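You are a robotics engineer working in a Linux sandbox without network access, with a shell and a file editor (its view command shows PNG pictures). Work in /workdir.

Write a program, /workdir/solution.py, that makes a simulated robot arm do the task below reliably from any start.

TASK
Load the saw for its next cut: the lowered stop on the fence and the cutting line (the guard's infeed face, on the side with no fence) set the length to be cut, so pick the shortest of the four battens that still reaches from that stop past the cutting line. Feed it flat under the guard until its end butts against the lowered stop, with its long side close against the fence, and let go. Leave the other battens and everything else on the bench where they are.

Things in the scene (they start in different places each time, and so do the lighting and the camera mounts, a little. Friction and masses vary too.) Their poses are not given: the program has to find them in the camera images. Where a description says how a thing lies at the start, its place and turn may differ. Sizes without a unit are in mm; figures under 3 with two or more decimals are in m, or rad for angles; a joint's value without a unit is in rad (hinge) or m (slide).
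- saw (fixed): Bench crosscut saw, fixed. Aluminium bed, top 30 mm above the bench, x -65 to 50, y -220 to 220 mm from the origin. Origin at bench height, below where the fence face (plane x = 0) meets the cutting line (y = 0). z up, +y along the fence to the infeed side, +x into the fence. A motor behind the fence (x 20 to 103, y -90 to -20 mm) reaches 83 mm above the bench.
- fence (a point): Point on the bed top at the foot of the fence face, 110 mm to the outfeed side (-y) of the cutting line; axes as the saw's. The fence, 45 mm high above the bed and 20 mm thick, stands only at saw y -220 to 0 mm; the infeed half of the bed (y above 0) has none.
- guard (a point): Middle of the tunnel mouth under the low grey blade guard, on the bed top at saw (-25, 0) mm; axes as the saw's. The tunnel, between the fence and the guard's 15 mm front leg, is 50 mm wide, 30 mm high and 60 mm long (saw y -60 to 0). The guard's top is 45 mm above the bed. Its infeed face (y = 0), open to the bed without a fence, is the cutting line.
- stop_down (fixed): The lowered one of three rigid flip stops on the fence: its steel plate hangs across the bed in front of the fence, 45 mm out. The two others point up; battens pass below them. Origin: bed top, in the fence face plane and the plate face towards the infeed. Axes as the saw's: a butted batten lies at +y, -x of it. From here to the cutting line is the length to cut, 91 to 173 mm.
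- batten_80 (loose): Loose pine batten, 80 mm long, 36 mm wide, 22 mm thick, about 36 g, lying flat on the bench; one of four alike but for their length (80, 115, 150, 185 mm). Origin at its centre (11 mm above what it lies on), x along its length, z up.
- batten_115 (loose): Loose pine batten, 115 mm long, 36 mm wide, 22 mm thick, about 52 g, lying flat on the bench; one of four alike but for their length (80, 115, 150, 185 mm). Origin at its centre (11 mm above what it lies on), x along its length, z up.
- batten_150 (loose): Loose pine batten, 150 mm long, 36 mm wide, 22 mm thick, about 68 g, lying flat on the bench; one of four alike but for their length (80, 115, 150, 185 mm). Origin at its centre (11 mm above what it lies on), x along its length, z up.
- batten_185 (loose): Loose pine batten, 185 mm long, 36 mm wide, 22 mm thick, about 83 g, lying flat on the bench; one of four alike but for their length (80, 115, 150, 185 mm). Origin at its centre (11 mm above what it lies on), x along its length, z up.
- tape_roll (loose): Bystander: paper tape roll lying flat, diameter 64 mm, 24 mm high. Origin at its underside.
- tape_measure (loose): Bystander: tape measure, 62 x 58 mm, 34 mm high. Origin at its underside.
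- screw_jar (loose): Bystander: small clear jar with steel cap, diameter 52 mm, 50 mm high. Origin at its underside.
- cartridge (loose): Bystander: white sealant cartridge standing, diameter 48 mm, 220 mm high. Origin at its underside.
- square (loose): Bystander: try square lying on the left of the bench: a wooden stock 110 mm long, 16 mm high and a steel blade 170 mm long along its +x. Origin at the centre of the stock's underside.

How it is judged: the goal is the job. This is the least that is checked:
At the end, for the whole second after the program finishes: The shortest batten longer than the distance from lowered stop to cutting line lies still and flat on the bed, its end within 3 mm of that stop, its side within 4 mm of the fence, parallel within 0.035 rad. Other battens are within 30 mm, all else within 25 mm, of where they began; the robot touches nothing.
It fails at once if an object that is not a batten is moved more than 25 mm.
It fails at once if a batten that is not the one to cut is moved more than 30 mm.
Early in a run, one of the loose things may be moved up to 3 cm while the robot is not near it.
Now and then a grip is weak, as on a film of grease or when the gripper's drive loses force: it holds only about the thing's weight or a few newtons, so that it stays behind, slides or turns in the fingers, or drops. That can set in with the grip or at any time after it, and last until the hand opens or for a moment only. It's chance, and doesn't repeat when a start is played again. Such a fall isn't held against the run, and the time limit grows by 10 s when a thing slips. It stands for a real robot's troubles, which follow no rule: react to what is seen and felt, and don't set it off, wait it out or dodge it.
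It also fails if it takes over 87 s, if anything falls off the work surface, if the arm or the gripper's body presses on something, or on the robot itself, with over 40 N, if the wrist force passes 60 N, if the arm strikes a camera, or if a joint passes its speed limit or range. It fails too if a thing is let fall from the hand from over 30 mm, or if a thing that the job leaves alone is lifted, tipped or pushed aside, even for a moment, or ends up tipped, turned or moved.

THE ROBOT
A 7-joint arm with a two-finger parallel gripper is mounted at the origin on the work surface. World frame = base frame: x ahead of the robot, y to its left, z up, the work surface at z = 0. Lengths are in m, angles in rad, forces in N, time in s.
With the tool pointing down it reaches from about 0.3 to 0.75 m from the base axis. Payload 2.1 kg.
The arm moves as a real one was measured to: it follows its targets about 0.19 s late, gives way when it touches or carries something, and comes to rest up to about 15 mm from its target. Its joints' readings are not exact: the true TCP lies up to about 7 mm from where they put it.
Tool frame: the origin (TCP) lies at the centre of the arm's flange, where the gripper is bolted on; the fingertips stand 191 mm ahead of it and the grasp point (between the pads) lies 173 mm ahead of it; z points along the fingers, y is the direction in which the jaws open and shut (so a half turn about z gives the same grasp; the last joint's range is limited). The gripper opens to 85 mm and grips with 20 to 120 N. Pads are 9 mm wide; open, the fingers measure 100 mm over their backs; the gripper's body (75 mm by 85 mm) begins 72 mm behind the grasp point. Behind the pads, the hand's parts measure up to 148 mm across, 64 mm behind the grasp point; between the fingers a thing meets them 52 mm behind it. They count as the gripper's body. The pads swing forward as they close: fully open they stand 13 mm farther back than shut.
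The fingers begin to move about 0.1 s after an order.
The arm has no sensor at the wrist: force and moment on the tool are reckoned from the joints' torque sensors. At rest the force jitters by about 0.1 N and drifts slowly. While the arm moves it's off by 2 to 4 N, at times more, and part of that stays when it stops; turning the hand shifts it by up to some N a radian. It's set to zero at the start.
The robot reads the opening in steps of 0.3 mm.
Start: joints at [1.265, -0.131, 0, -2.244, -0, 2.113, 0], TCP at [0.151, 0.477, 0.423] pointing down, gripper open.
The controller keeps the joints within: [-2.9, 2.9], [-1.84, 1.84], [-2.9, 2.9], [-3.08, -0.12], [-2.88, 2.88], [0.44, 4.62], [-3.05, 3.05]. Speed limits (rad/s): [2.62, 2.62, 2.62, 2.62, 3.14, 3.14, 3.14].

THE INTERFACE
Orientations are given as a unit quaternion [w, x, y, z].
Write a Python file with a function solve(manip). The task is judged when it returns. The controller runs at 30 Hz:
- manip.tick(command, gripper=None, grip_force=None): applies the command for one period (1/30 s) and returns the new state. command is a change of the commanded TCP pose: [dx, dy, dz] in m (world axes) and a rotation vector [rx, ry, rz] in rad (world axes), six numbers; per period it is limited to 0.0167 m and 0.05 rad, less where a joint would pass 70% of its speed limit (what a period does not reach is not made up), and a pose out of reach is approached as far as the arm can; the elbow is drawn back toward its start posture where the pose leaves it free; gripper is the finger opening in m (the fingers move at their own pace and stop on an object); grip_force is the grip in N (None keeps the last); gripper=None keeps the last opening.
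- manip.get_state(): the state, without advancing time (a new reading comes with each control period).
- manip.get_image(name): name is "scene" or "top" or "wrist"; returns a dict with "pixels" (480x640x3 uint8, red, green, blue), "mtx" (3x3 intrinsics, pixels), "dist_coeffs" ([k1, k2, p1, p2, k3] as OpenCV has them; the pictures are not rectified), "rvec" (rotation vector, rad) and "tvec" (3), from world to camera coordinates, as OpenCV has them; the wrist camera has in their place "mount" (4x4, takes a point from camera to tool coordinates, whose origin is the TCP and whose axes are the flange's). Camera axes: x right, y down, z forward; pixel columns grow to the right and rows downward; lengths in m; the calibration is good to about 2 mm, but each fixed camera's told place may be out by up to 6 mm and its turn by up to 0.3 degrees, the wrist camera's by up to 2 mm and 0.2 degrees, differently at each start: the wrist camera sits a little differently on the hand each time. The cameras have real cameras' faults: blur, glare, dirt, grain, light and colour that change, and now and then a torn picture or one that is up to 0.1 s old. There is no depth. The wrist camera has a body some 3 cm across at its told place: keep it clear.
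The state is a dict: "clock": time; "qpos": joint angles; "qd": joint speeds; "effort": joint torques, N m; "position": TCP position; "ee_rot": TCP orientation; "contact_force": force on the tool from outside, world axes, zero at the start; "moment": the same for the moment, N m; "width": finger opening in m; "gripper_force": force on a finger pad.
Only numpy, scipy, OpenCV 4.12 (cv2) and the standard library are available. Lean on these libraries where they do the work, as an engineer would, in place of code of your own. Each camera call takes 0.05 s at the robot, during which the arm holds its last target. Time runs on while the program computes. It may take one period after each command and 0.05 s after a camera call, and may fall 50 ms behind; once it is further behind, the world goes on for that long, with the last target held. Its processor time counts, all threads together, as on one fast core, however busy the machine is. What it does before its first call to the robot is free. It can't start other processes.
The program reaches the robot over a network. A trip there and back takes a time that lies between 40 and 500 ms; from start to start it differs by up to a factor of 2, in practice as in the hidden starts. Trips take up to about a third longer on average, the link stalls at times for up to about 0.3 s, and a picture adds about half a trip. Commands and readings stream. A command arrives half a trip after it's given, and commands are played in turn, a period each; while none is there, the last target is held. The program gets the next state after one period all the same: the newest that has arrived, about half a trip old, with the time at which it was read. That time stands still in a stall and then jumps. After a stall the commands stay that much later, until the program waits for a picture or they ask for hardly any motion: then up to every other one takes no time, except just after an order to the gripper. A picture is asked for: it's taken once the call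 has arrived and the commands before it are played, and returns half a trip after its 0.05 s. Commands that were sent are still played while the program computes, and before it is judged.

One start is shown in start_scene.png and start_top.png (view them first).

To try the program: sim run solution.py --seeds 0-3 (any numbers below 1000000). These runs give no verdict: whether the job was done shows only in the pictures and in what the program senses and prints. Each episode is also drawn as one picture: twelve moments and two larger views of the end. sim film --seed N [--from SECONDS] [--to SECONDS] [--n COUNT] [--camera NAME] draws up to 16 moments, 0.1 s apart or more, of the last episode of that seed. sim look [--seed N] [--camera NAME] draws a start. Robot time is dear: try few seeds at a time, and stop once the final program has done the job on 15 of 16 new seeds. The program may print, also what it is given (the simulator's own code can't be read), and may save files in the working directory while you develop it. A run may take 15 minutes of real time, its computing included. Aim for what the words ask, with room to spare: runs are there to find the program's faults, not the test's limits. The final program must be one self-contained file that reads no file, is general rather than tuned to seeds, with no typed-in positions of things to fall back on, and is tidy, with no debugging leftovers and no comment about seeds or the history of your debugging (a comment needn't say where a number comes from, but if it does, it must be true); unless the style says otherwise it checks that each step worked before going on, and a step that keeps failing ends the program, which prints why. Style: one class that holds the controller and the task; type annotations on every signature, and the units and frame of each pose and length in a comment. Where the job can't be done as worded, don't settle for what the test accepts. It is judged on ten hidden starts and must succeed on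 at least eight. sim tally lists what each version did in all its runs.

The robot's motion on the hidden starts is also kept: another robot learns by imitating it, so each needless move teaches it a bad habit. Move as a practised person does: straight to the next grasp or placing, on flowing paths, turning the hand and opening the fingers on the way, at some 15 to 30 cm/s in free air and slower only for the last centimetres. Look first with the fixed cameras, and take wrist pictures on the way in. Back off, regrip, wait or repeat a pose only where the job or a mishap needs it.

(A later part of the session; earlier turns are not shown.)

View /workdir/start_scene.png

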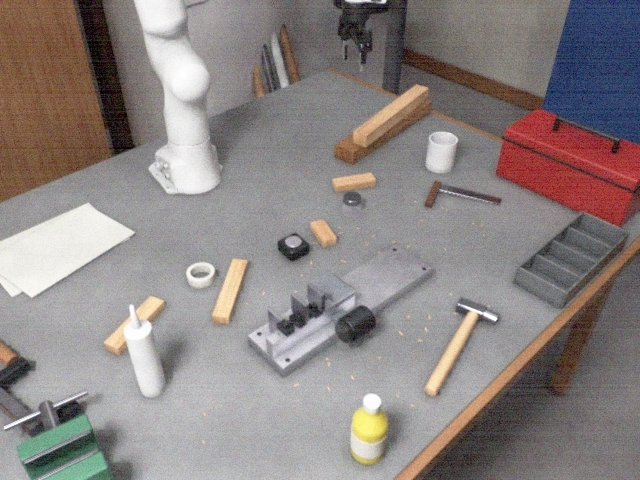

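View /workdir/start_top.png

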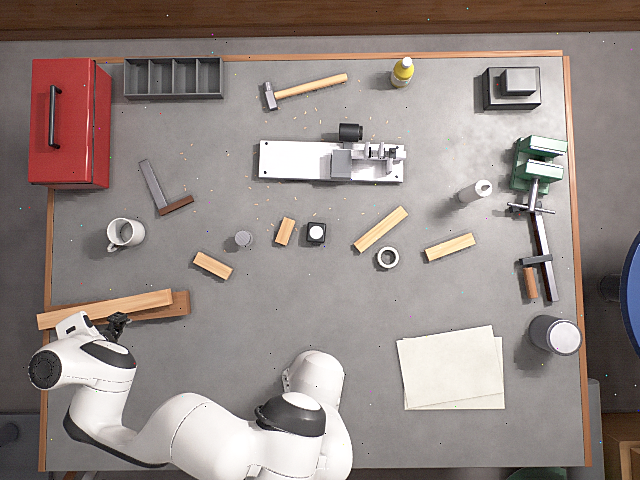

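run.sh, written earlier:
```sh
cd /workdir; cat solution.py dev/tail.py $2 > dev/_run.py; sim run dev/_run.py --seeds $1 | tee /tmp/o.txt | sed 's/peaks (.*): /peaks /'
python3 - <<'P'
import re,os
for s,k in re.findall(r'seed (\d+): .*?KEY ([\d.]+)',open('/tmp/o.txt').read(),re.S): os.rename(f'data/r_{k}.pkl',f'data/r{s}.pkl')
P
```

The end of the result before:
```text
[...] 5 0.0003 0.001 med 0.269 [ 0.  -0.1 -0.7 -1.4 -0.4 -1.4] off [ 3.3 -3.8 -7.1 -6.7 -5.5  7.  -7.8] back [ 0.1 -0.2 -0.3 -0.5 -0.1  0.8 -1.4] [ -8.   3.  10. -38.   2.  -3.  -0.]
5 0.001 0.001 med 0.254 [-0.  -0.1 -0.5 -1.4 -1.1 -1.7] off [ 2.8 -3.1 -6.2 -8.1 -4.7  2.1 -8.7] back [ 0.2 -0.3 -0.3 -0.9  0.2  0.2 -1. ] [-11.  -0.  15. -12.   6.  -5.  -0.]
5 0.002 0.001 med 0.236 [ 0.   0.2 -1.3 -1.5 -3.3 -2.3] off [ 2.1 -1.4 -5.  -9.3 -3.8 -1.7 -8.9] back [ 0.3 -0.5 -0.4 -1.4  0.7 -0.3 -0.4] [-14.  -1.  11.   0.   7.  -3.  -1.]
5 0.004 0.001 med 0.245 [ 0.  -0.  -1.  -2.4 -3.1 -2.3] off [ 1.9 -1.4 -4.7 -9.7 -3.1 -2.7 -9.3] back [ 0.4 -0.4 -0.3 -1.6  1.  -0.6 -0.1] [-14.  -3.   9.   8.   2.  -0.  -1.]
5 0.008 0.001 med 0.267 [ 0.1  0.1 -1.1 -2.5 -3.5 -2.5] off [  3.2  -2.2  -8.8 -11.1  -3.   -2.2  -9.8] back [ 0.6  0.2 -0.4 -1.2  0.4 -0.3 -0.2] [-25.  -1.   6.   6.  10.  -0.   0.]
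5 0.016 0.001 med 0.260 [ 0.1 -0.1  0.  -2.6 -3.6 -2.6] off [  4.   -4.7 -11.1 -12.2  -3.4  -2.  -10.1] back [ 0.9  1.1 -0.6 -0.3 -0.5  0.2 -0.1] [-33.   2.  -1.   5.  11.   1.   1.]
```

```bash
cd /workdir; cat > dev/c4.py <<'E'
import sys;sys.path.insert(0,'.')
from k import *
from solution import *
d=pickle.load(open('data/r3a.pkl','rb'));l,e=pickle.load(open('data/ex1.pkl','rb'));o=[]
def outl(eye):
    g=[[-.065,0,.075],[.02,0,.075],[.02,-.06,.075],[-.065,-.06,.075]]
    return np.vstack([saw_outline(eye),*[edge(g[i-1],g[i]) for i in range(4)],edge([-.065,-.09,.03],[-.065,-.22,.03]),edge([-.065,-.22,.03],[-.005,-.22,.03])])
for im,st in ((d['ims'][4][1:]),(d['ims'][5][1:]),(e[0]['wrist'],e[0]['state']),(e[4]['wrist'],e[4]['state'])):
    v=make_view(im,kinematics(st['qpos'])[0]@im['mount']);v['clear'][300:]=0;v['rgb']=im['pixels']
    T,sh=fit_outline(v,'grey',outl,pose(.574,-.031,.002,0),(.005,.005,.004,.003,.003,.015),14);print(coordinates(T),sh)
    c=[]
    for z in(.052,.075):
        a=rectify(v,'rgb',T@pose(z=z),(-.08,.04),(-.2,.04),.00025)[...,::-1].copy();a=((a/255)**.7*255).astype('u1')
        for x in((0,-.036) if z<.06 else(0,.02,-.065)):a[round((x+.08)/.00025),::6]=0,0,255
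        for y in(0,-.06):a[::6,round((y+.2)/.00025)]=0,0,255
        c.append(a)
    o.append(np.hstack(c))
cv2.imwrite('pics/a.png',np.vstack(o))
E
python3 dev/c4.py
```

View /workdir/pics/a.png

```text
[ 0.5741 -0.029   0.0016  0.0124 -0.0029  0.0007] 0.8285714285714286
[ 0.5771 -0.0334  0.002   0.0125  0.      0.0001] 1.0
[ 0.5724 -0.0301  0.0008  0.0048 -0.0003  0.0017] 0.9955555555555555
[ 0.5731 -0.0303  0.0013  0.     -0.0005 -0.0006] 0.9899497487437185
```

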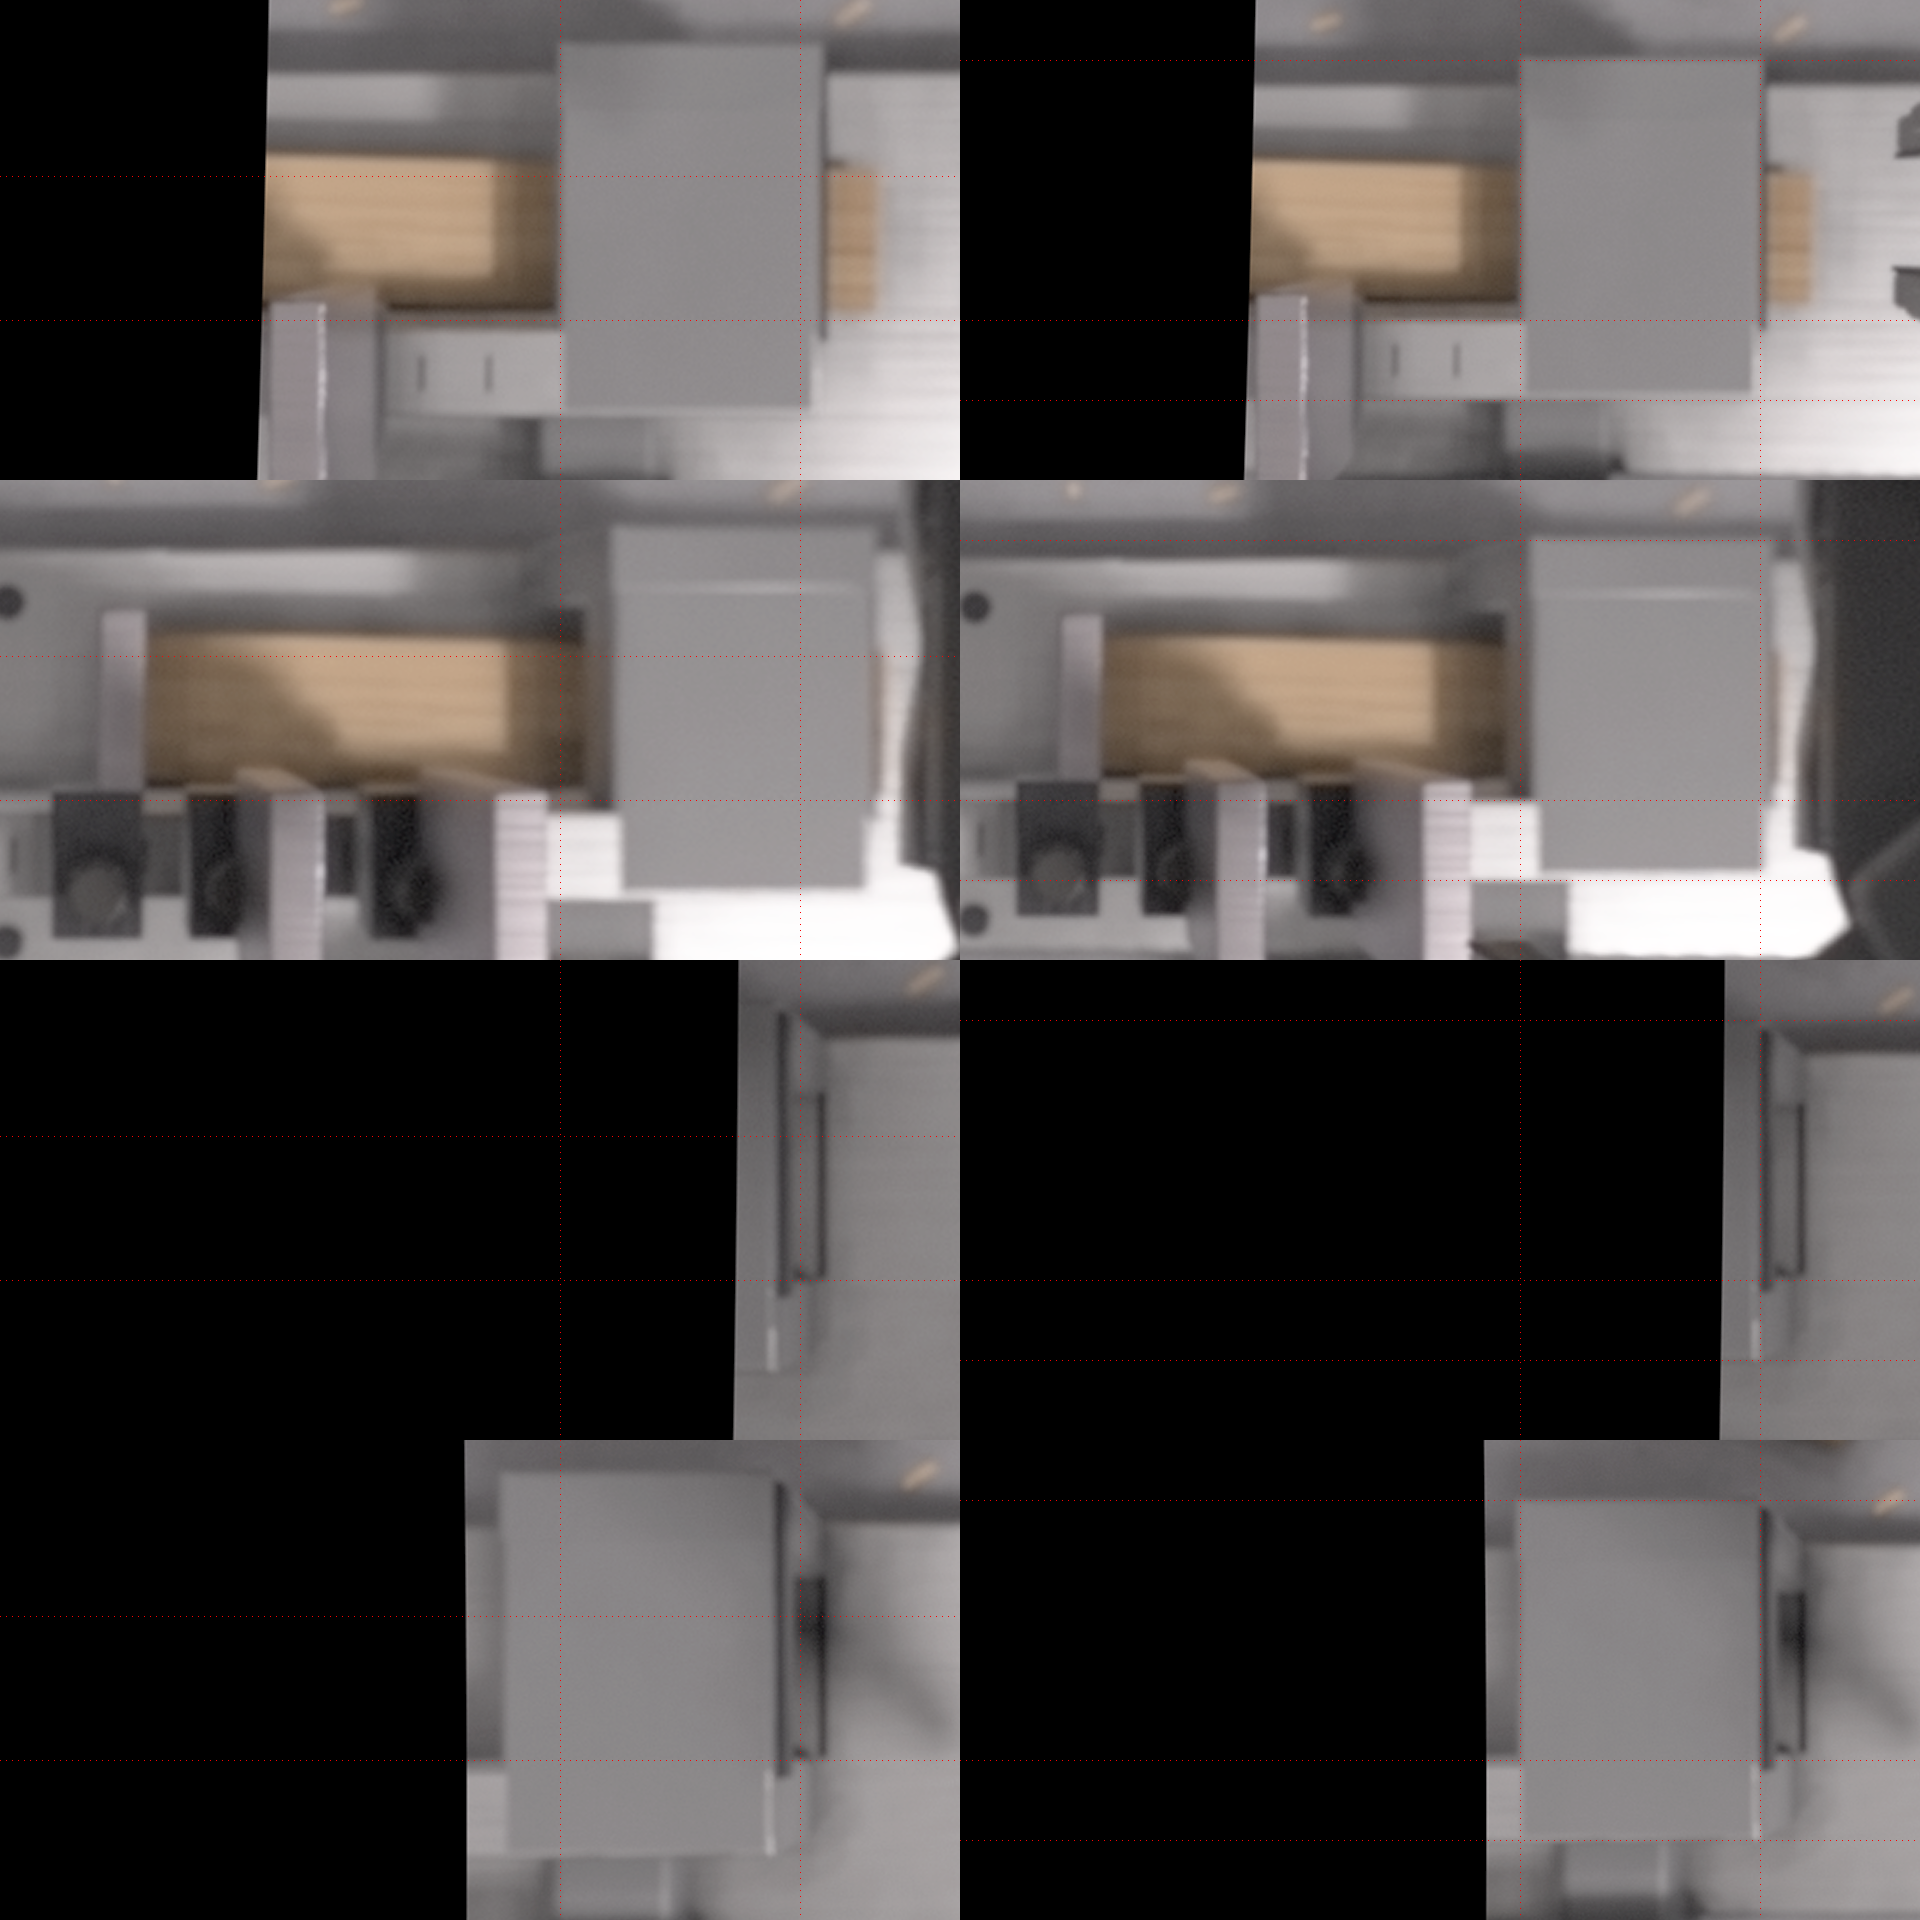

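```bash
cd /workdir; python3 - <<'E'
s=open('dev/fit.py').read()
s=s.replace("    l,ims=pickle.load(open(fn,'rb'))\n","""    d=pickle.load(open(fn,'rb'));l=[];T=fk(d['log'][0][2]['qpos'])[0];p=T[:3,3];r=R.from_matrix(T[:3,:3])
    for _,_,st,c in d['log'][:420]:
        p=p+c[:3];r=R.from_rotvec(c[3:])*r;l.append((p,r.as_quat(scalar_first=True),st))
""")
s=s.replace("    Q=np.array([np.interp(ts,t,Q[:,j]) for j in range(7)]).T\n    return Q,ik(.02),ik(.022),","""    global W
    seg=np.searchsorted([x[2]['clock'] for x in d['ims']],t+1e-6,'right')
    for g in set(seg): ts[seg==g]=np.arange(len(t))[seg==g]/30+np.median(off[seg==g])
    tt=np.arange(t[0],t[-1],1/30);W=abs(tt[:,None]-t).min(1)<.03
    Q=np.array([np.interp(tt,t,Q[:,j]) for j in range(7)]).T
    u=np.interp(tt,np.c_[ts-1/30+1e-6,ts].ravel(),np.c_[np.arange(len(t))-1,np.arange(len(t))].ravel())
    rs=lambda A:np.array([np.interp(u,np.arange(len(t)),A[:,j]) for j in range(7)]).T
    return Q,rs(ik(.02)),rs(ik(.022)),""")
s=s.replace("M=(M0+3*J[:3].T@J[:3])*P[:,34,None,None]","M=P[:,None,36:43]*I+3*J[:3].T@J[:3]*P[:,34,None,None]").replace("transpose(1,0,2)-Q\n","transpose(1,0,2)-Q;E*=W[:,None]\n")
s=s.replace("10,0,1,0]","10,1.3,1.3,1,1.2,1.3,.7,.6,.2,.2,.15]").replace("*.1,3,1,3]","*.03,3,.3,3,.3,.3,.2,.2,.1,.1,.1]")
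open('dev/fit2.py','w').write(s)
E
export OMP_NUM_THREADS=1; python3 dev/fit2.py data/c3.pkl a & python3 dev/fit2.py data/c5.pkl b; wait
```

```text
stalls [ 3.6     4.6333  5.6667  5.7667  6.7     7.7333  8.7     9.7333 10.7667 11.8    12.8333 13.8   ]
data/c3.pkl Kx [341.472   12.5813] Dq [6.0035 6.6874 5.485  5.3414 3.4533 2.1766 1.28  ] Dx [29.9382  1.8547] 
f [0.4408 1.079  0.4552 0.7234 0.9011 0.7762 0.3099] 
b [-0.4398 -0.6803 -0.1594 -0.1604  0.0811 -0.1397  0.0175] dl 0.2548926972373072 
Kq [39.9869 30.0437 50.0899 25.14   34.6708 25.0246  9.9835] [0.7745 1.1909 0.1191 0.1401 0.8471 0.3216 0.1444 0.2054 0.1645 0.0613] 
 [0.8743 0.6854 0.4217 0.3363 0.2908 0.2602] [0.3243 0.2328 0.215  0.1775 0.1042 0.1215]
stalls [ 3.4333  4.4667  5.5     6.5333  7.5667  8.5333  9.5667 10.6    11.6333 12.6667 13.6333]
data/c5.pkl Kx [478.4647  16.3911] Dq [7.3524 7.6079 6.3529 5.1063 4.5271 2.2512 1.6256] Dx [53.6173  2.2492] 
f [0.4341 1.1437 0.9811 0.8554 0.8901 0.7884 0.3479] 
b [-0.6594 -0.562  -0.4698 -0.3128 -0.0445 -0.2114  0.0245] dl 0.25962919018701425 
Kq [39.9042 30.0162 50.0449 25.0476 34.8796 25.0307  9.9924] [ 1.5385  1.3162 -0.3817  0.218   1.1668  0.4692  0.1475  0.2132  0.1378  0.0855] 
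 [1.9302 2.1022 0.4032 0.3458 0.2538 0.3599] [0.4298 0.3239 0.2082 0.1631 0.11   0.1848]
/workdir/dev/fit2.py:38: RuntimeWarning: overflow encountered in divide
  r=np.einsum('bij,bj->bi',K,qc-q)+np.einsum('bij,bj->bi',M,v)/h-b+J[2]*P[:,35:36]
/workdir/dev/fit2.py:42: RuntimeWarning: overflow encountered in multiply
  x=r[:,j]-(A[:,j]*v).sum(1)+dg[:,j]*v[:,j];v[:,j]=(x-np.clip(x,-f[:,j],f[:,j]))/dg[:,j]
/workdir/dev/fit2.py:42: RuntimeWarning: invalid value encountered in subtract
  x=r[:,j]-(A[:,j]*v).sum(1)+dg[:,j]*v[:,j];v[:,j]=(x-np.clip(x,-f[:,j],f[:,j]))/dg[:,j]
/workdir/dev/fit2.py:42: RuntimeWarning: overflow encountered in subtract
  x=r[:,j]-(A[:,j]*v).sum(1)+dg[:,j]*v[:,j];v[:,j]=(x-np.clip(x,-f[:,j],f[:,j]))/dg[:,j]
numpy/_core/_methods.py:51: RuntimeWarning: invalid value encountered in reduce
  return umr_sum(a, axis, dtype, out, keepdims, initial, where)
```

```bash
cd /workdir; cat > /tmp/new.py <<'E'
class SawLoader:
    """Drives the arm along smooth paths, and does the job with it.

    A step that finds it has not worked raises RuntimeError; run() then recovers or gives up.
    """

    def __init__(self, manip: Any) -> None:
        self.manip = manip
        self.state = manip.get_state()
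        self.posture = np.array(self.state["qpos"])  # rad, the joints at the start
        self.joints = self.posture.copy()  # rad, where the joints are meant to be
        self.rates = np.zeros(7)  # rad/s, how fast they are meant to turn
        self.sliding = np.zeros(7)  # -1..1, the share of each joint's friction fed forward
        self.commanded = kinematics(self.joints)[0]  # tool pose in world, as sent to the robot
        self.home = self.commanded @ HAND  # hand pose in world, out of the fixed cameras' way
        self.target = self.home  # hand pose in world that the arm is to hold
        self.trim = np.zeros(6)  # twist in world that makes up for what the arm's model misses
        self.history = [(self.target, self.trim, False)] * 40  # a period each: target, trim, touching
        self.delay = 10  # periods from a command to the reading of its effect
        self.opening = OPEN  # m, as ordered
        self.saw = np.eye(4)  # saw pose in world
        self.cut = 0.0  # m, from the lowered stop to the cutting line
        self.length = 0.0  # m, of the batten to load
        self.batten = np.eye(4)  # its pose in world, as last seen or felt
        self.held: Array | None = None  # its pose in hand, while it is gripped
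        self.entered = False  # whether its end is under the guard
        self.others: dict[float, Array] = {}  # the other battens' poses in world, by length in m

    # ------------------------------------------------------------ control

    def hand(self) -> Array:
        """The hand's pose in world, as last read."""
        return kinematics(self.state["qpos"])[0] @ HAND

    def step(self, target: Array, touching: bool = False, relaxing: bool = False) -> None:
        """Steer the hand to pose `target` (world) for a period, feeding friction and lag forward.

        With `relaxing` the arm is there already, and only the load on it is taken off.
        """
        tool = displaced(target, self.trim) @ np.linalg.inv(HAND)  # pose in world
        reached, jacobian = kinematics(self.joints)
        inverse = np.linalg.pinv(jacobian)
        elbow = ELBOW_GAIN * (self.posture - self.joints)
        change = elbow + inverse @ (twist_between(reached, tool) - jacobian @ elbow)
        self.joints = self.joints + change
        if relaxing:
            change, self.rates, self.sliding = np.zeros((3, 7))
        speedup = 0.5 * (change / DT - self.rates)
        self.rates = self.rates + speedup
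        self.sliding = np.clip(self.sliding + np.clip(change / 0.001, -0.4, 0.4), -1, 1)
        torque = (FRICTION * self.sliding + TORQUE_BIAS - LIFT_BIAS * jacobian[2]
                  + (JOINT_DAMPING + jacobian.T @ TOOL_DAMPING @ jacobian) @ change / DT
                  + (JOINT_INERTIA + jacobian.T @ TOOL_INERTIA @ jacobian) @ speedup / DT)
        lead = jacobian @ np.linalg.solve(JOINT_STIFFNESS + jacobian.T @ TOOL_STIFFNESS @ jacobian, torque)
        command = twist_between(self.commanded, displaced(tool, lead))
        # Within the robot's limits for a period, so that all of the command is carried out.
        command /= max(1, np.linalg.norm(command[:3]) / 0.016, np.linalg.norm(command[3:]) / 0.048,
                       abs(inverse @ command).max() / 0.054)
        self.commanded = displaced(self.commanded, command)
        clock = self.state["clock"]
        self.state = self.manip.tick(command, gripper=self.opening, grip_force=GRIP_FORCE)
        self.target = target
        self.history = self.history[1:] + [(target, self.trim, touching)]
        if self.state["clock"] > clock and not touching:
            self.update_trim()
        if self.held is not None:
            self.batten = self.hand() @ self.held

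    def update_trim(self) -> None:
        """Learn the arm's error across its path, chiefly while it moves slowly in free air."""
        target, trim, touching = self.history[-self.delay]
        if touching:
            return
        motion = LEVER * twist_between(self.history[-self.delay - 5][0], self.history[-self.delay + 2][0])
        error = LEVER * twist_between(self.hand(), target)
        error -= motion * (motion @ error) / (motion @ motion + 0.001 ** 2)
        gain = 0.1 / (1 + motion @ motion / 0.02 ** 2)
        limit = 0.008 / LEVER
        self.trim = np.clip(self.trim + gain * (trim + error / LEVER - self.trim), -limit, limit)

    def hold(self, periods: int, touching: bool = False) -> None:
        """Keep the target for some periods."""
        for _ in range(periods):
            self.step(self.target, touching)

    def relax(self) -> None:
        """Stop pressing: make the target the pose the hand is in."""
        self.step(self.hand(), touching=True, relaxing=True)

    def brake(self) -> None:
        """Bring the hand smoothly to rest."""
        motion = twist_between(self.history[-2][0], self.target)
        for share in np.linspace(0.9, 0, 9):
            self.step(displaced(self.target, share * motion))

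    def move(self, corners: Sequence[tuple[Array, float]], touching: bool = False) -> None:
        """Sweep the hand past corners (pose in world, speed in m/s), minding force and grip."""
        rows = timed(curve([(self.target, corners[0][1]), *corners]))
        if np.hypot(rows[:, 0], rows[:, 1]).max() > REACH:
            raise RuntimeError("the path leaves the arm's reach")
        limit = max(FORCE_LIMIT, np.linalg.norm(self.state["contact_force"]) + 8)  # N
        for row in rows:
            self.step(pose(*row), touching)
            if np.linalg.norm(self.state["contact_force"]) > limit:
                self.relax()
                self.hold(self.delay, touching=True)
                raise RuntimeError("the hand met something in its way")
            if self.held is not None and self.state["width"] < EMPTY:
                self.held, self.opening = None, STRADDLE
                self.brake()
                raise RuntimeError("the batten slipped out of the fingers")

    def carry(self, corners: Sequence[tuple[Array, float]], touching: bool = False) -> None:
        """move(), with the corners given as poses in world of the batten held."""
        grip = np.linalg.inv(self.held)  # hand pose in batten
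        self.move([(frame @ grip, speed) for frame, speed in corners], touching)

    def close(self) -> None:
        """Shut the fingers on the batten and note how it lies in them."""
        self.opening = 0.0
        width = OPEN  # m, at the reading before
        for _ in range(self.delay + 30):
            clock = self.state["clock"]
            self.hold(1, touching=True)
            if self.state["clock"] > clock:
                width, before = self.state["width"], width
                if width < EMPTY or (width < WIDTH + 0.006 and before - width < 0.001):
                    break
        if not EMPTY < width < WIDTH + 0.006:
            raise RuntimeError("the fingers did not close on the batten")
        x, _, z, _, pitch, roll = coordinates(relative(self.hand(), self.batten))
        on_edge = width < (WIDTH + THICK) / 2
        self.held = pose(x, 0, z, 0, pitch, np.pi / 2 * on_edge)  # the jaws centre and square it

    def release(self) -> None:
        """Open the fingers, staying put until they have left the batten."""
        self.opening = STRADDLE
        self.hold(max(7, self.delay - 1), touching=True)
        self.held = None

    # ------------------------------------------------------------ looking

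    def fixed_views(self) -> list[View]:
        """The top and scene pictures; the time one takes also tells the link's delay."""
        images, clocks = [], []
        for name in ("top", "scene"):
            images.append(self.manip.get_image(name))
            clocks.append(self.manip.get_state()["clock"])
        # s; the shorter of two reckonings, as the link may have stalled during either.
        trip = min(clocks[0] - self.state["clock"] - 0.05, (clocks[1] - clocks[0] - 0.05) / 1.5)
        self.delay = round((np.clip(trip, 0.04, 0.5) + 0.13) / DT)
        return [make_view(image, np.linalg.inv(displaced(np.eye(4), np.r_[image["tvec"], image["rvec"]])))
                for image in images]

    def wrist_view(self) -> View:
        """A wrist picture once the arm is still, with the gripper masked out."""
        self.hold(2)
        image = self.manip.get_image("wrist")
        self.state = self.manip.get_state()
        hand = self.hand()
        view = make_view(image, hand @ np.linalg.inv(HAND) @ image["mount"])
        # Boxes round the fingers, the knuckles and the palm; m, hand frame.
        inner = self.state["width"] / 2 - 0.002
        tip = 0.012 * (self.state["width"] / OPEN) ** 3 - 0.004
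        for side in (-1, 1):
            mask(view, hand, (-0.008, 0.008), (side * inner, side * (inner + 0.016)), (tip, 0.07))
            mask(view, hand, (-0.018, 0.018), (side * (inner - 0.004), side * 0.08), (tip + 0.065, 0.12))
        mask(view, hand, (-0.022, 0.022), (-0.08, 0.08), (0.105, 0.13))
        return view

    def survey(self) -> None:
        """Find the saw, its lowered stop and the battens, and choose the batten to load."""
        trouble = "the saw is not to be seen"
        for _ in range(TRIES):
            top, scene = self.fixed_views()
            saw = find_saw(top)
            if saw is None:
                continue
            self.saw, self.cut = saw, find_cut(top, saw)[0]
            self.length = min(length for length in LENGTHS if length > self.cut)
            self.others = find_battens(top, scene, saw)
            if self.length in self.others:
                self.batten = self.others.pop(self.length)
                return
            trouble = f"the {1000 * self.length:.0f} mm batten is not to be seen"
        raise RuntimeError(trouble)

    def fit_batten(self, view: View, guess: Array, spread: Sequence[float], reach: int) -> tuple[Array, float]:
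        """fit_outline() for the batten to load; poses in world."""
        return fit_outline(view, "warmth", lambda eye: batten_outline(self.length, eye), guess, spread, reach)

    def spot_batten(self, view: View) -> Array | None:
        """The batten's rough pose in world: the likeliest wooden shape near where it last was."""
        shapes = []
        for frame, length, width in wooden_shapes(view, self.batten[2, 3]):
            away = np.linalg.norm(frame[:2, 3] - self.batten[:2, 3])  # m
            if (-0.5 * self.length < length - self.length < 0.04 and abs(width - WIDTH) < 0.02 and away < 0.2
                    and not any(covers(other, size, frame) for size, other in self.others.items())):
                shapes.append((abs(length - self.length) + abs(width - WIDTH) + 0.3 * away, frame))
        return min(shapes, key=lambda shape: shape[0], default=(0, None))[1]

    def measure_batten(self, view: View, rough: Array) -> Array | None:
        """The batten's pose in world from a rough one: lying flat or, after a fall, otherwise."""
        eye = view["camera"][:3, 3]  # m, world

        def fit(z: float, roll: float, spread: Sequence[float], doubt: float) -> tuple[Array, float]:
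            guess = rough @ pose(roll=roll)  # slid along the line of sight to world height z
            guess[:3, 3] = eye + (rough[:3, 3] - eye) * (z - eye[2]) / (rough[2, 3] - eye[2])
            fitted, share = self.fit_batten(view, guess, spread, 14)
            return fitted, share - doubt

        floor = self.floor(rough)
        level, leaning = (0.01, 0.004, 0.004, 0.003, 0.003, 0.1), (0.01, 0.01, 0.015, 0.2, 0.2, 0.1)
        fits = [fit(floor + THICK / 2, 0, level, 0)]
        if fits[0][1] < 0.9:
            fits.append(fit(floor + WIDTH / 2, np.pi / 2, (0.01, 0.004, 0.004, 0.003, 0.1, 0.003), 0.05))
            fits += [fit(BED_Z, roll, leaning, 0.12) for roll in (0, -0.6, 0.6)]
        fitted, share = max(fits, key=lambda result: result[1])
        return fitted if share > 0.65 else None

    # ------------------------------------------------------------ the job

    def on_bed(self, y: float, gap: float, lift: float = 0.0, toe: float = 0.0) -> Array:
        """World pose of a batten centred at saw y, `gap` from the fence and `lift` above the bed (m).

        `toe` (rad) turns its leading end towards the fence.
        """
        return self.saw @ pose(-WIDTH / 2 - gap, y, BED_Z + THICK / 2 + lift, np.pi / 2 + toe)

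    def floor(self, frame: Array) -> float:
        """World height (m) of the bed or the bench, whichever is below a pose in world."""
        x, y, _ = relative(self.saw, frame)[:3, 3]
        return BED_Z if BED_X[0] < x < BED_X[1] and abs(y) < BED_Y else 0.0

    def handier_way(self, batten: Array) -> Array:
        """A batten's pose in world, end for end if that spares the wrist a turn or its limit."""
        bearing = np.arctan2(batten[1, 3], batten[0, 3])

        def effort(frame: Array) -> float:
            yaw = coordinates(frame)[3]
            return (abs(yaw - coordinates(self.target)[3]) + abs(yaw - coordinates(self.on_bed(0, 0))[3])
                    + 100 * (abs(bearing - yaw) > WRIST_RANGE))

        return min(batten, batten @ pose(yaw=np.pi), key=effort)

    def fly(self, goal: Array) -> None:
        """Take the empty hand to a pose in world, staying high and wide of the robot's base."""
        rows = np.linspace(coordinates(self.target), coordinates(goal), 4)[1:]
        if np.linalg.norm(goal[:2, 3] - self.target[:2, 3]) > 0.15:
            rows[:2, :2] *= np.maximum(1, 0.38 / np.hypot(*rows[:2, :2].T))[:, None]
            rows[:2, 2] = np.maximum(rows[:2, 2], CLEAR_Z)
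        self.opening = LOOKING
        self.move([(pose(*row), FAST) for row in rows])

    def approach(self) -> None:
        """Fly above the batten and measure it with the wrist camera."""
        for _ in range(TRIES):
            # Slightly behind its middle (m, batten x), the camera sees both its ends.
            x, y, z, yaw, _, _ = coordinates(self.handier_way(self.batten) @ pose(x=0.012))
            self.fly(pose(x, y, z + HOVER, yaw))
            view = self.wrist_view()
            rough = self.spot_batten(view)
            if rough is None:
                break
            self.batten = self.handier_way(rough)
            fitted = self.measure_batten(view, self.batten)
            if fitted is not None and np.linalg.norm(fitted[:2, 3] - (x, y)) < 0.06:
                self.batten = fitted
                return
        raise RuntimeError("the wrist camera cannot make out the batten")

    def descend(self, grip: Array) -> None:
        """Lower the open hand along its fingers to a pose in world."""
        self.opening = STRADDLE
        self.move([(grip @ pose(z=0.06), FAST), (grip @ pose(z=0.02), 0.15), (grip, SLOW)])

    def pick(self) -> None:
        """Grip the batten by its middle."""
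        x, y, z, yaw, pitch, _ = coordinates(self.batten)
        self.descend(pose(x, y, z, yaw, pitch) @ pose(z=TIP_HEIGHT - THICK / 2))
        self.close()

    def bring(self) -> None:
        """Lift the batten and carry it, round the guard and the stops, above the infeed."""
        self.batten = self.target @ self.held
        start, end = coordinates(self.target), coordinates(self.on_bed(LINE_UP_Y, 0.003, LINE_UP_LIFT))
        lifted = np.r_[start[:2], max(end[2], start[2] + 0.02), start[3:]]
        footprint = [[x, y, 0] for x in np.linspace(-0.5, 0.5, 7) * self.length for y in (-0.025, 0.025)]
        for detour in np.arange(0, 0.2, 0.015):  # m, away from the fence
            rows = np.linspace(lifted, end, 4)
            rows[1:3, :3] -= detour * self.saw[:3, 0]
            corners = [(pose(z=0.012) @ self.target, FAST), *((pose(*row), FAST) for row in rows)]
            x, y, _ = np.vstack([transform(relative(self.saw, pose(*row[:6])), footprint)
                                 for row in curve([(self.target, FAST), *corners])[80::8]]).T  # m, saw frame
            if not np.any((x > BED_X[0] - 0.008) & (y < 0.005) & (y > -BED_Y - 0.01)):
                break
        self.move(corners)

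    def line_up(self) -> None:
        """Measure the saw, and the batten in the hand, in one wrist picture."""
        view = self.wrist_view()
        if abs(self.state["width"] - WIDTH) > 0.004:
            raise RuntimeError("the batten is not held by its sides")
        hand = self.hand()
        batten, share = self.fit_batten(view, hand @ self.held, (0.01, 0.002, 0.001, 0.002, 0.05, 0.002), 20)
        x, y, _, _, pitch, _ = coordinates(relative(self.held, relative(hand, batten)))
        if share < 0.5 or abs(pitch) > 0.1:
            self.held = relative(hand, batten)
            raise RuntimeError("the batten has turned in the fingers")
        self.held = self.held @ pose(x, y)
        half = np.array([self.length, WIDTH, THICK]) / 2 + 0.003
        mask(view, batten, *np.column_stack([-half, half]))
        saw, share = fit_outline(view, "grey", saw_outline, self.saw, (0.01, 0.001, 0.003, 0.002, 0.002, 0.008), 26)
        if share < 0.4:
            raise RuntimeError("the wrist camera cannot make out the saw's bed")
        self.saw = saw @ pose(y=find_mouth(view, saw))

    def feed(self) -> None:
        """Lay the batten on the bed, slide it in until the fingers near the guard, and let go."""
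        mouth = self.length / 2  # m, saw y of its centre as its end reaches the guard
        landing = min(mouth + 0.03, relative(self.saw, self.batten)[1, 3])  # m, saw y
        last = self.on_bed(FEED_END + self.held[0, 3], ENTRY_GAP / 2, -BED_PRESS)
        self.carry([(self.on_bed(max(landing, mouth + 0.018), ENTRY_GAP, 0.012), 0.12),
                    (self.on_bed(mouth + 0.016, ENTRY_GAP, -BED_PRESS), SLOW),
                    (self.on_bed(mouth - 0.004, ENTRY_GAP, -BED_PRESS), SLOW),
                    (last, 0.14)], touching=True)
        self.release()
        if relative(last, self.batten)[0, 3] > 0.012:
            self.relax()
            raise RuntimeError("the batten caught at the guard's mouth")
        self.entered = True

    def end_grip(self) -> Array:
        """The hand's pose in world for pinching the batten's end, leaning away from the guard."""
        depth = np.clip(self.length - self.cut - 0.0045, 0.005, 0.012)  # m of batten between the pads
        return self.batten @ pose(self.length / 2 - depth + PAD_HALF, 0, TIP_HEIGHT - THICK / 2, 0, LEAN)

    def seat(self) -> None:
        """Pinch the batten's end, slide it along the fence until the stop holds it, and let go."""
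        self.close()
        start = relative(self.saw, self.batten)[1, 3]  # m, saw y of its centre, as are the next
        butted = min(self.length / 2 - self.cut, start)

        def pressed(y: float) -> Array:
            return self.on_bed(y, -FENCE_PRESS, -BED_PRESS, TOE_IN)

        corners = [(pressed(butted + share * (start - butted)), speed) for share, speed in ((0.45, 0.14), (0.1, 0.04))]
        for overrun in STOP_PRESS * np.arange(1, 4):  # m
            self.carry([*corners, (pressed(butted - overrun), 0.04)], touching=True)
            self.hold(self.delay - 3, touching=True)
            if relative(self.target, self.hand())[0, 3] > STOP_PRESS / 2.5:
                break
            corners = []
        else:
            raise RuntimeError("the batten met no stop")
        self.relax()
        self.release()

    def withdraw(self) -> None:
        """Lift the open hand off the batten, to where the camera sees it either side of the guard."""
        self.move([(self.target @ pose(z=0.05), FAST), (self.on_bed(0.03, 0.006, HOVER), FAST)])

    def inspect(self) -> None:
        """Check by wrist camera that the batten lies along the fence and reaches the stop."""
        view = self.wrist_view()
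        saw, _ = fit_outline(view, "grey", saw_outline, self.saw, (0.002, 0.004, 0.001, 0.001, 0.001, 0.003), 12)
        overhang = find_overhang(view, saw)
        if overhang is None:
            self.entered = False
            raise RuntimeError("the batten is not under the guard")
        self.saw = saw
        mask(view, saw, (BED_X[0], 0.02), (GUARD_Y - 0.003, 0.003), (BED_Z + THICK, GUARD_Z))
        mask(view, saw, (-0.016, 0.02), (-BED_Y, 0), (BED_Z + THICK, GUARD_Z))  # the fence mirrors the wood
        mask(view, saw, (BED_X[0], 0), (-BED_Y, 0.004 - self.cut), (BED_Z + THICK, PLATE_Z))
        self.batten, _ = self.fit_batten(view, self.on_bed(overhang - self.length / 2, 0.001),
                                         (0.002, 0.004, 0.0005, 0.001, 0.001, 0.02), 14)
        gap = -transform(relative(saw, self.batten), [[x * self.length, -WIDTH / 2, 0] for x in (-0.5, 0.5)])[:, 0].min()
        short = overhang - (self.length - self.cut)
        if gap > 0.0032 or short > 0.0035:
            raise RuntimeError(f"the batten lies {1000 * gap:.0f} mm from the fence and {1000 * short:.0f} mm from the stop")
        print(f"Loaded the {1000 * self.length:.0f} mm batten for a cut of {1000 * self.cut:.0f} mm; "
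              f"by camera {1000 * gap:.1f} mm from the fence, {1000 * short:.1f} mm from the stop.")

    def lay_down(self) -> None:
        """Set a badly held batten on the infeed bed; one held on edge is tipped, to fall flat."""
        _, _, _, _, pitch, roll = coordinates(self.held)
        tip = 0.75 * (roll > np.pi / 4)  # rad
        lift = (WIDTH * np.cos(tip) + THICK * np.sin(tip) - THICK) / 2 if tip else 0.001  # m
        place = self.on_bed(LINE_UP_Y + 0.015, -0.005, lift) @ pose(pitch=pitch - np.clip(pitch, -0.4, 0.4), roll=roll - tip)
        self.carry([(pose(z=0.02) @ place, 0.15), (place, SLOW)], touching=True)

    def recover(self) -> None:
        """After a mishap: free the hand, and find the batten again."""
        if self.held is not None and self.state["width"] > EMPTY and not self.entered:
            with suppress(RuntimeError):  # meeting the bed early is as good
                self.lay_down()
        if self.opening < STRADDLE:
            self.release()
        if self.entered:
            if self.target[2, 3] < GUARD_Z:
                self.withdraw()
            return
        x, y, _, yaw, _, _ = coordinates(self.batten)
        self.batten = pose(x, y, self.floor(self.batten) + THICK / 2, yaw)
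        self.move([(self.target @ pose(z=max(0.8 * CLEAR_Z - self.target[2, 3], 0.005)), FAST),
                   (pose(x, y, CLEAR_Z, coordinates(self.target)[3]) @ pose(x=0.04), FAST)])
        found = self.spot_batten(self.wrist_view())
        if found is None:
            self.fly(self.home)
            self.survey()
        else:
            self.batten = found

    def attempt(self) -> None:
        """Do what is left of the job."""
        if self.entered:
            self.descend(self.end_grip())
        else:
            self.approach()
            self.pick()
            self.bring()
            self.line_up()
            self.feed()
            self.move([(self.end_grip(), FAST)])
        self.seat()
        self.withdraw()
        self.inspect()

    def run(self) -> None:
        """Do the job, recovering from mishaps while tries and time last."""
        self.survey()
        for tries in range(1, TRIES + 1):
            try:
                if tries > 1:
                    self.recover()
                self.attempt()
                return
            except RuntimeError as trouble:
                if tries == TRIES or self.state["clock"] > LAST_START:
                    raise
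                print(f"At {self.state['clock']:.1f} s {trouble}; trying again.")


E
python3 - <<'E'
s=open('solution.py').read()
s=s[:s.index('class SawLoader')]+open('/tmp/new.py').read()+s[s.index('def solve('):]
def rep(a,b):
    global s
    assert s.count(a)==1,a
    s=s.replace(a,b)
def between(a,b,new):
    global s
    s=s[:s.index(a)]+new+s[s.index(b):]
rep("then pushes it home from behind with both fingertips. Wrist pictures on the way in\ncorrect the grasp and the feed; a last one checks the result.","then shifts its grip to the very end and slides it along the fence to the stop. Wrist\npictures on the way in correct the grasp and the feed; a last one checks the result.")
rep("from typing","from contextlib import suppress\nfrom typing")
between("# The job, m.","# The arm: modified","""# The job, m.
TIP_HEIGHT = 0.008  # fingertips above the batten's underside
PAD_HALF = 0.0045  # half a pad's width
HOVER = 0.100  # fingertips above the batten's centre for a wrist picture
CLEAR_Z = 0.170  # world z at which the fingertips clear the saw
LINE_UP_Y, LINE_UP_LIFT = 0.108, 0.051  # saw y, and height above the bed, for the picture of the saw
ENTRY_GAP = 0.006  # batten to fence at the tunnel's mouth
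FEED_END = 0.022  # saw y of the fingers when they let go in front of the guard
BED_PRESS, FENCE_PRESS, STOP_PRESS = 0.002, 0.005, 0.009  # aimed past each, so the soft arm leans on it
LEAN, TOE_IN = 0.2, 0.008  # rad: the hand away from the guard; the batten's end into the fence
OPEN, LOOKING, STRADDLE, EMPTY = 0.085, 0.070, 0.058, 0.017  # finger openings
GRIP_FORCE, FORCE_LIMIT = 60.0, 16.0  # N: the grip; the contact force that ends a move
FAST, SLOW = 0.28, 0.06  # m/s: in free air; for the last centimetres
TRIES, LAST_START = 4, 68.0  # tries at a step; s after which no new try begins

""")
rep("# How it follows","REACH, WRIST_RANGE = 0.79, 2.85  # m from the base axis; rad of the last joint that are used\n# How it follows")
rep("[4.5, 6.5, 5, 5.5, 4, 2.3, 1.4]","[6, 6.8, 5.8, 5.4, 4, 2.3, 1.4]")
rep("[0.6, 0.8, 0.5, 0.4, 0.15, 0.12, 0.08]","[0.4, 1.0, 0.45, 0.3, 0.2, 0.14, 0.08]")
rep("[3, 3, 3, 0, 0, 0.0]","[3.7, 3.7, 3.7, 0, 0, 0]")
rep("[0.65, 0.88, 0.53, 0.74, 0.82, 0.74, 0.32]","[0.52, 0.92, 0.53, 0.72, 0.82, 0.73, 0.31]")
rep("[0.13, -1.2, -0.04, 0.32, 0.02, -0.08, 0.0]","[-0.2, -0.95, -0.15, 0.05, 0.02, -0.12, 0.01]")
rep("LIFT_BIAS = 1.2","LIFT_BIAS = 0.6")
between("def timed","# ---------------------------------------------------------------- vision",'''def timed(path: Array) -> Array:
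    """One row of coordinates() a period along a curve(), easing off in bends and at the end."""
    acceleration, turn_rate = 0.6, 1.1  # m/s^2, rad/s
    moves = np.diff(path[:, :6], axis=0)
    steps = np.linalg.norm(moves * LEVER, axis=1) + 1e-9
    along = np.r_[0, np.cumsum(steps)]  # m
    bends = np.linalg.norm(np.diff(moves * LEVER / steps[:, None], axis=0), axis=1) / steps[1:]  # 1/m
    limits = [path[1:-1, 6], np.sqrt(1.5 * acceleration / (bends + 1e-9)), 0.02 + 5 * (along[-1] - along[1:-1]),
              turn_rate * steps[1:] / (np.linalg.norm(moves[1:, 3:], axis=1) + 1e-9)]
    speed = np.r_[0, np.min(limits, axis=0), 0]
    speed = np.sqrt((speed ** 2 + 2 * acceleration * abs(along[:, None] - along)).min(axis=1))
    times = np.r_[0, np.cumsum(2 * steps / (speed[1:] + speed[:-1]))]
    ticks = np.arange(-DT, times[-1] + 3 * DT, DT)
    rows = np.column_stack([np.interp(ticks, times, column) for column in path.T[:6]])
    return ndimage.uniform_filter1d(rows, 5, axis=0, mode="nearest")


''')
rep("BSpline(knots, rows, degree)(np.linspace(0, 1, 200))","BSpline(knots, rows, degree)(np.sin(np.linspace(0, np.pi / 2, 200)) ** 2)")
rep("def rectify(",'''def mask(view: View, frame: Array, xs: ArrayLike, ys: ArrayLike, zs: ArrayLike) -> None:
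    """Mark as hidden what lies behind a box; its bounds are in m, in the pose `frame` (world)."""
    corners = transform(relative(view["camera"], frame), [[x, y, z] for x in xs for y in ys for z in zs])
    pixels = (corners / corners[:, 2:] @ view["mtx"].T)[:, :2]
    cv2.fillConvexPoly(view["clear"], cv2.convexHull(pixels.astype(np.int32)), 0)


def rectify(''')
rep("        mask = cv2.morphologyEx((warmth > level).astype(np.uint8), cv2.MORPH_OPEN,","        wood = cv2.morphologyEx((warmth > level).astype(np.uint8), cv2.MORPH_OPEN,")
rep("findContours(mask,","findContours(wood,")
rep("def edge(",'''def find_mouth(view: View, saw: Array) -> float:
    """The cutting line's y (m) in the pose `saw` (world), from the dark lines on bed and guard."""
    step, span = 0.0005, 0.024  # m
    ys = -span + step * np.arange(round(2 * span / step))
    score = np.zeros(len(ys))
    for z, weight in ((BED_Z, 1.0), (GUARD_Z - 0.002, 0.5)):
        grey, clear = (rectify(view, channel, saw @ pose(0, 0.001, z), (-0.047, -0.003), (-span, span), step)
                       for channel in ("grey", "clear"))
        lines = cv2.morphologyEx(blurred(grey, 1), cv2.MORPH_BLACKHAT, np.ones((1, 11), np.uint8))
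        score += weight * ndimage.gaussian_filter1d((np.minimum(lines, 0.2) * clear).mean(axis=0), 2)
    return float(ys[((score + 0.01) * np.exp(-0.5 * (ys / 0.018) ** 2)).argmax()])


def find_overhang(view: View, saw: Array) -> float | None:
    """How far (m) a batten sticks out of the guard, as far as can be seen; `saw` in world."""
    step = 0.0005  # m
    strip = rectify(view, "warmth", saw @ pose(z=BED_Z + THICK), (-0.034, -0.014), (0, 0.13), step).mean(axis=0)
    peak = strip[:40].argmax()
    level = (strip[peak] + np.percentile(strip[peak:], 5)) / 2
    if strip[peak] - level < 0.04:
        return None
    return float(step * (peak + np.argmax(strip[peak:] < level) - 0.5))


def edge(''')
between("def saw_outline","def fit_outline",'''def saw_outline(eye: Array) -> Array:
    """The saw's plainest edges from point `eye`, above the infeed or the guard; m, saw frame."""
    front, back = BED_X
    edges = [edge([x, 0.008, BED_Z], [x, BED_Y, BED_Z]) for x in (front, back)]
    if eye[1] < 0:
        corners = [[x, y, GUARD_Z] for x, y in ((0, 0.001), (front, 0.001), (front, GUARD_Y),
                                                (0, GUARD_Y), (0, -CUT_RANGE[0]))]
        edges += [edge(start, end) for start, end in zip(corners, corners[1:])]
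        edges.append(edge([front, GUARD_Y - 0.012, BED_Z], [front, -BED_Y, BED_Z]))
    return np.vstack(edges)


''')
rep("    image = blurred(view[channel], 1.0)\n","    # Brightness is taken back to linear light, in which blur does not shift an edge.\n    image = blurred(view[channel] if channel == \"warmth\" else np.exp(2.2 * view[channel]), 1.0)\n")
rep('''        slopes = -4 * ndimage.gaussian_filter(sample(image, probes), (0.8, 2), order=(0, 1), mode="nearest")
        slopes = (slopes if channel == "warmth" else 3 * abs(slopes)) * sample(view["clear"], probes)
''','''        profiles = sample(image, probes)
        slopes = -4 * ndimage.gaussian_filter(profiles, (1.2, 2), order=(0, 1), mode="nearest")
        if channel == "grey":
            slopes = abs(slopes) / profiles.mean(axis=1, keepdims=True)
        slopes *= sample(view["clear"], probes)
''')
open('solution.py','w').write(s)
E
cat > dev/truth.py <<'E'
# independent look at the result from the extra inspection picture above the stop
import sys;sys.path.insert(0,'.')
from k import *
from solution import *
o=[]
for s in sys.argv[1:]:
    d=pickle.load(open(f'data/r{s}.pkl','rb'));_,im,st=d['ims'][-1];c=d['cut']
    v=make_view(im,kinematics(st['qpos'])[0]@im['mount']);v['clear'][295:]=0;v['clear'][295:390,250:390]=1;v['rgb']=im['pixels']
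    outl=lambda e:np.vstack([edge([-.065,-.07,.03],[-.065,-.22,.03]),edge([-.065,-.22,.03],[-.005,-.22,.03]),edge([-.065,0,.075],[-.065,-.06,.075]),edge([0,-.06,.075],[-.065,-.06,.075]),edge([0,-.06,.075],[0,-.08,.075]),edge([-.045,-c+.002,.079],[-.045,-c-.012,.079])])
    T,sh=fit_outline(v,'grey',outl,d['saw'],(.004,.005,.001,.001,.001,.006),14)
    a=rectify(v,'rgb',T@pose(z=.052),(-.062,.014),(-c-.02,-c+.1),.00025)[...,::-1].copy();a=cv2.normalize(a,None,0,255,cv2.NORM_MINMAX)
    for x,col in((0,(0,255,0)),(-.036,(0,255,0)),(-.04,(0,0,255))):a[round((x+.062)/.00025),::5]=col
    w=ndimage.gaussian_filter(rectify(v,'warmth',T@pose(z=.052),(-.052,-.028),(-c+.006,-.064),.00025),(3,6),order=(1,0));g=-.036-(-.052+.00025*w.argmax(0))
    print(s,'gap nose/guard %.1f %.1f'%(np.median(g[:40])*1e3,np.median(g[-40:])*1e3),'share %.2f'%sh)
    cv2.putText(a,s,(5,25),0,.8,(255,0,255),2);o.append(a)
o+=[o[0]*0]*(-len(o)%4);cv2.imwrite('pics/c.png',np.vstack([np.hstack(o[i:i+4]) for i in range(0,len(o),4)]))
E
bash dev/run.sh 1-3; python3 dev/show.py 1 2 3; python3 dev/truth.py 1 2 3
```

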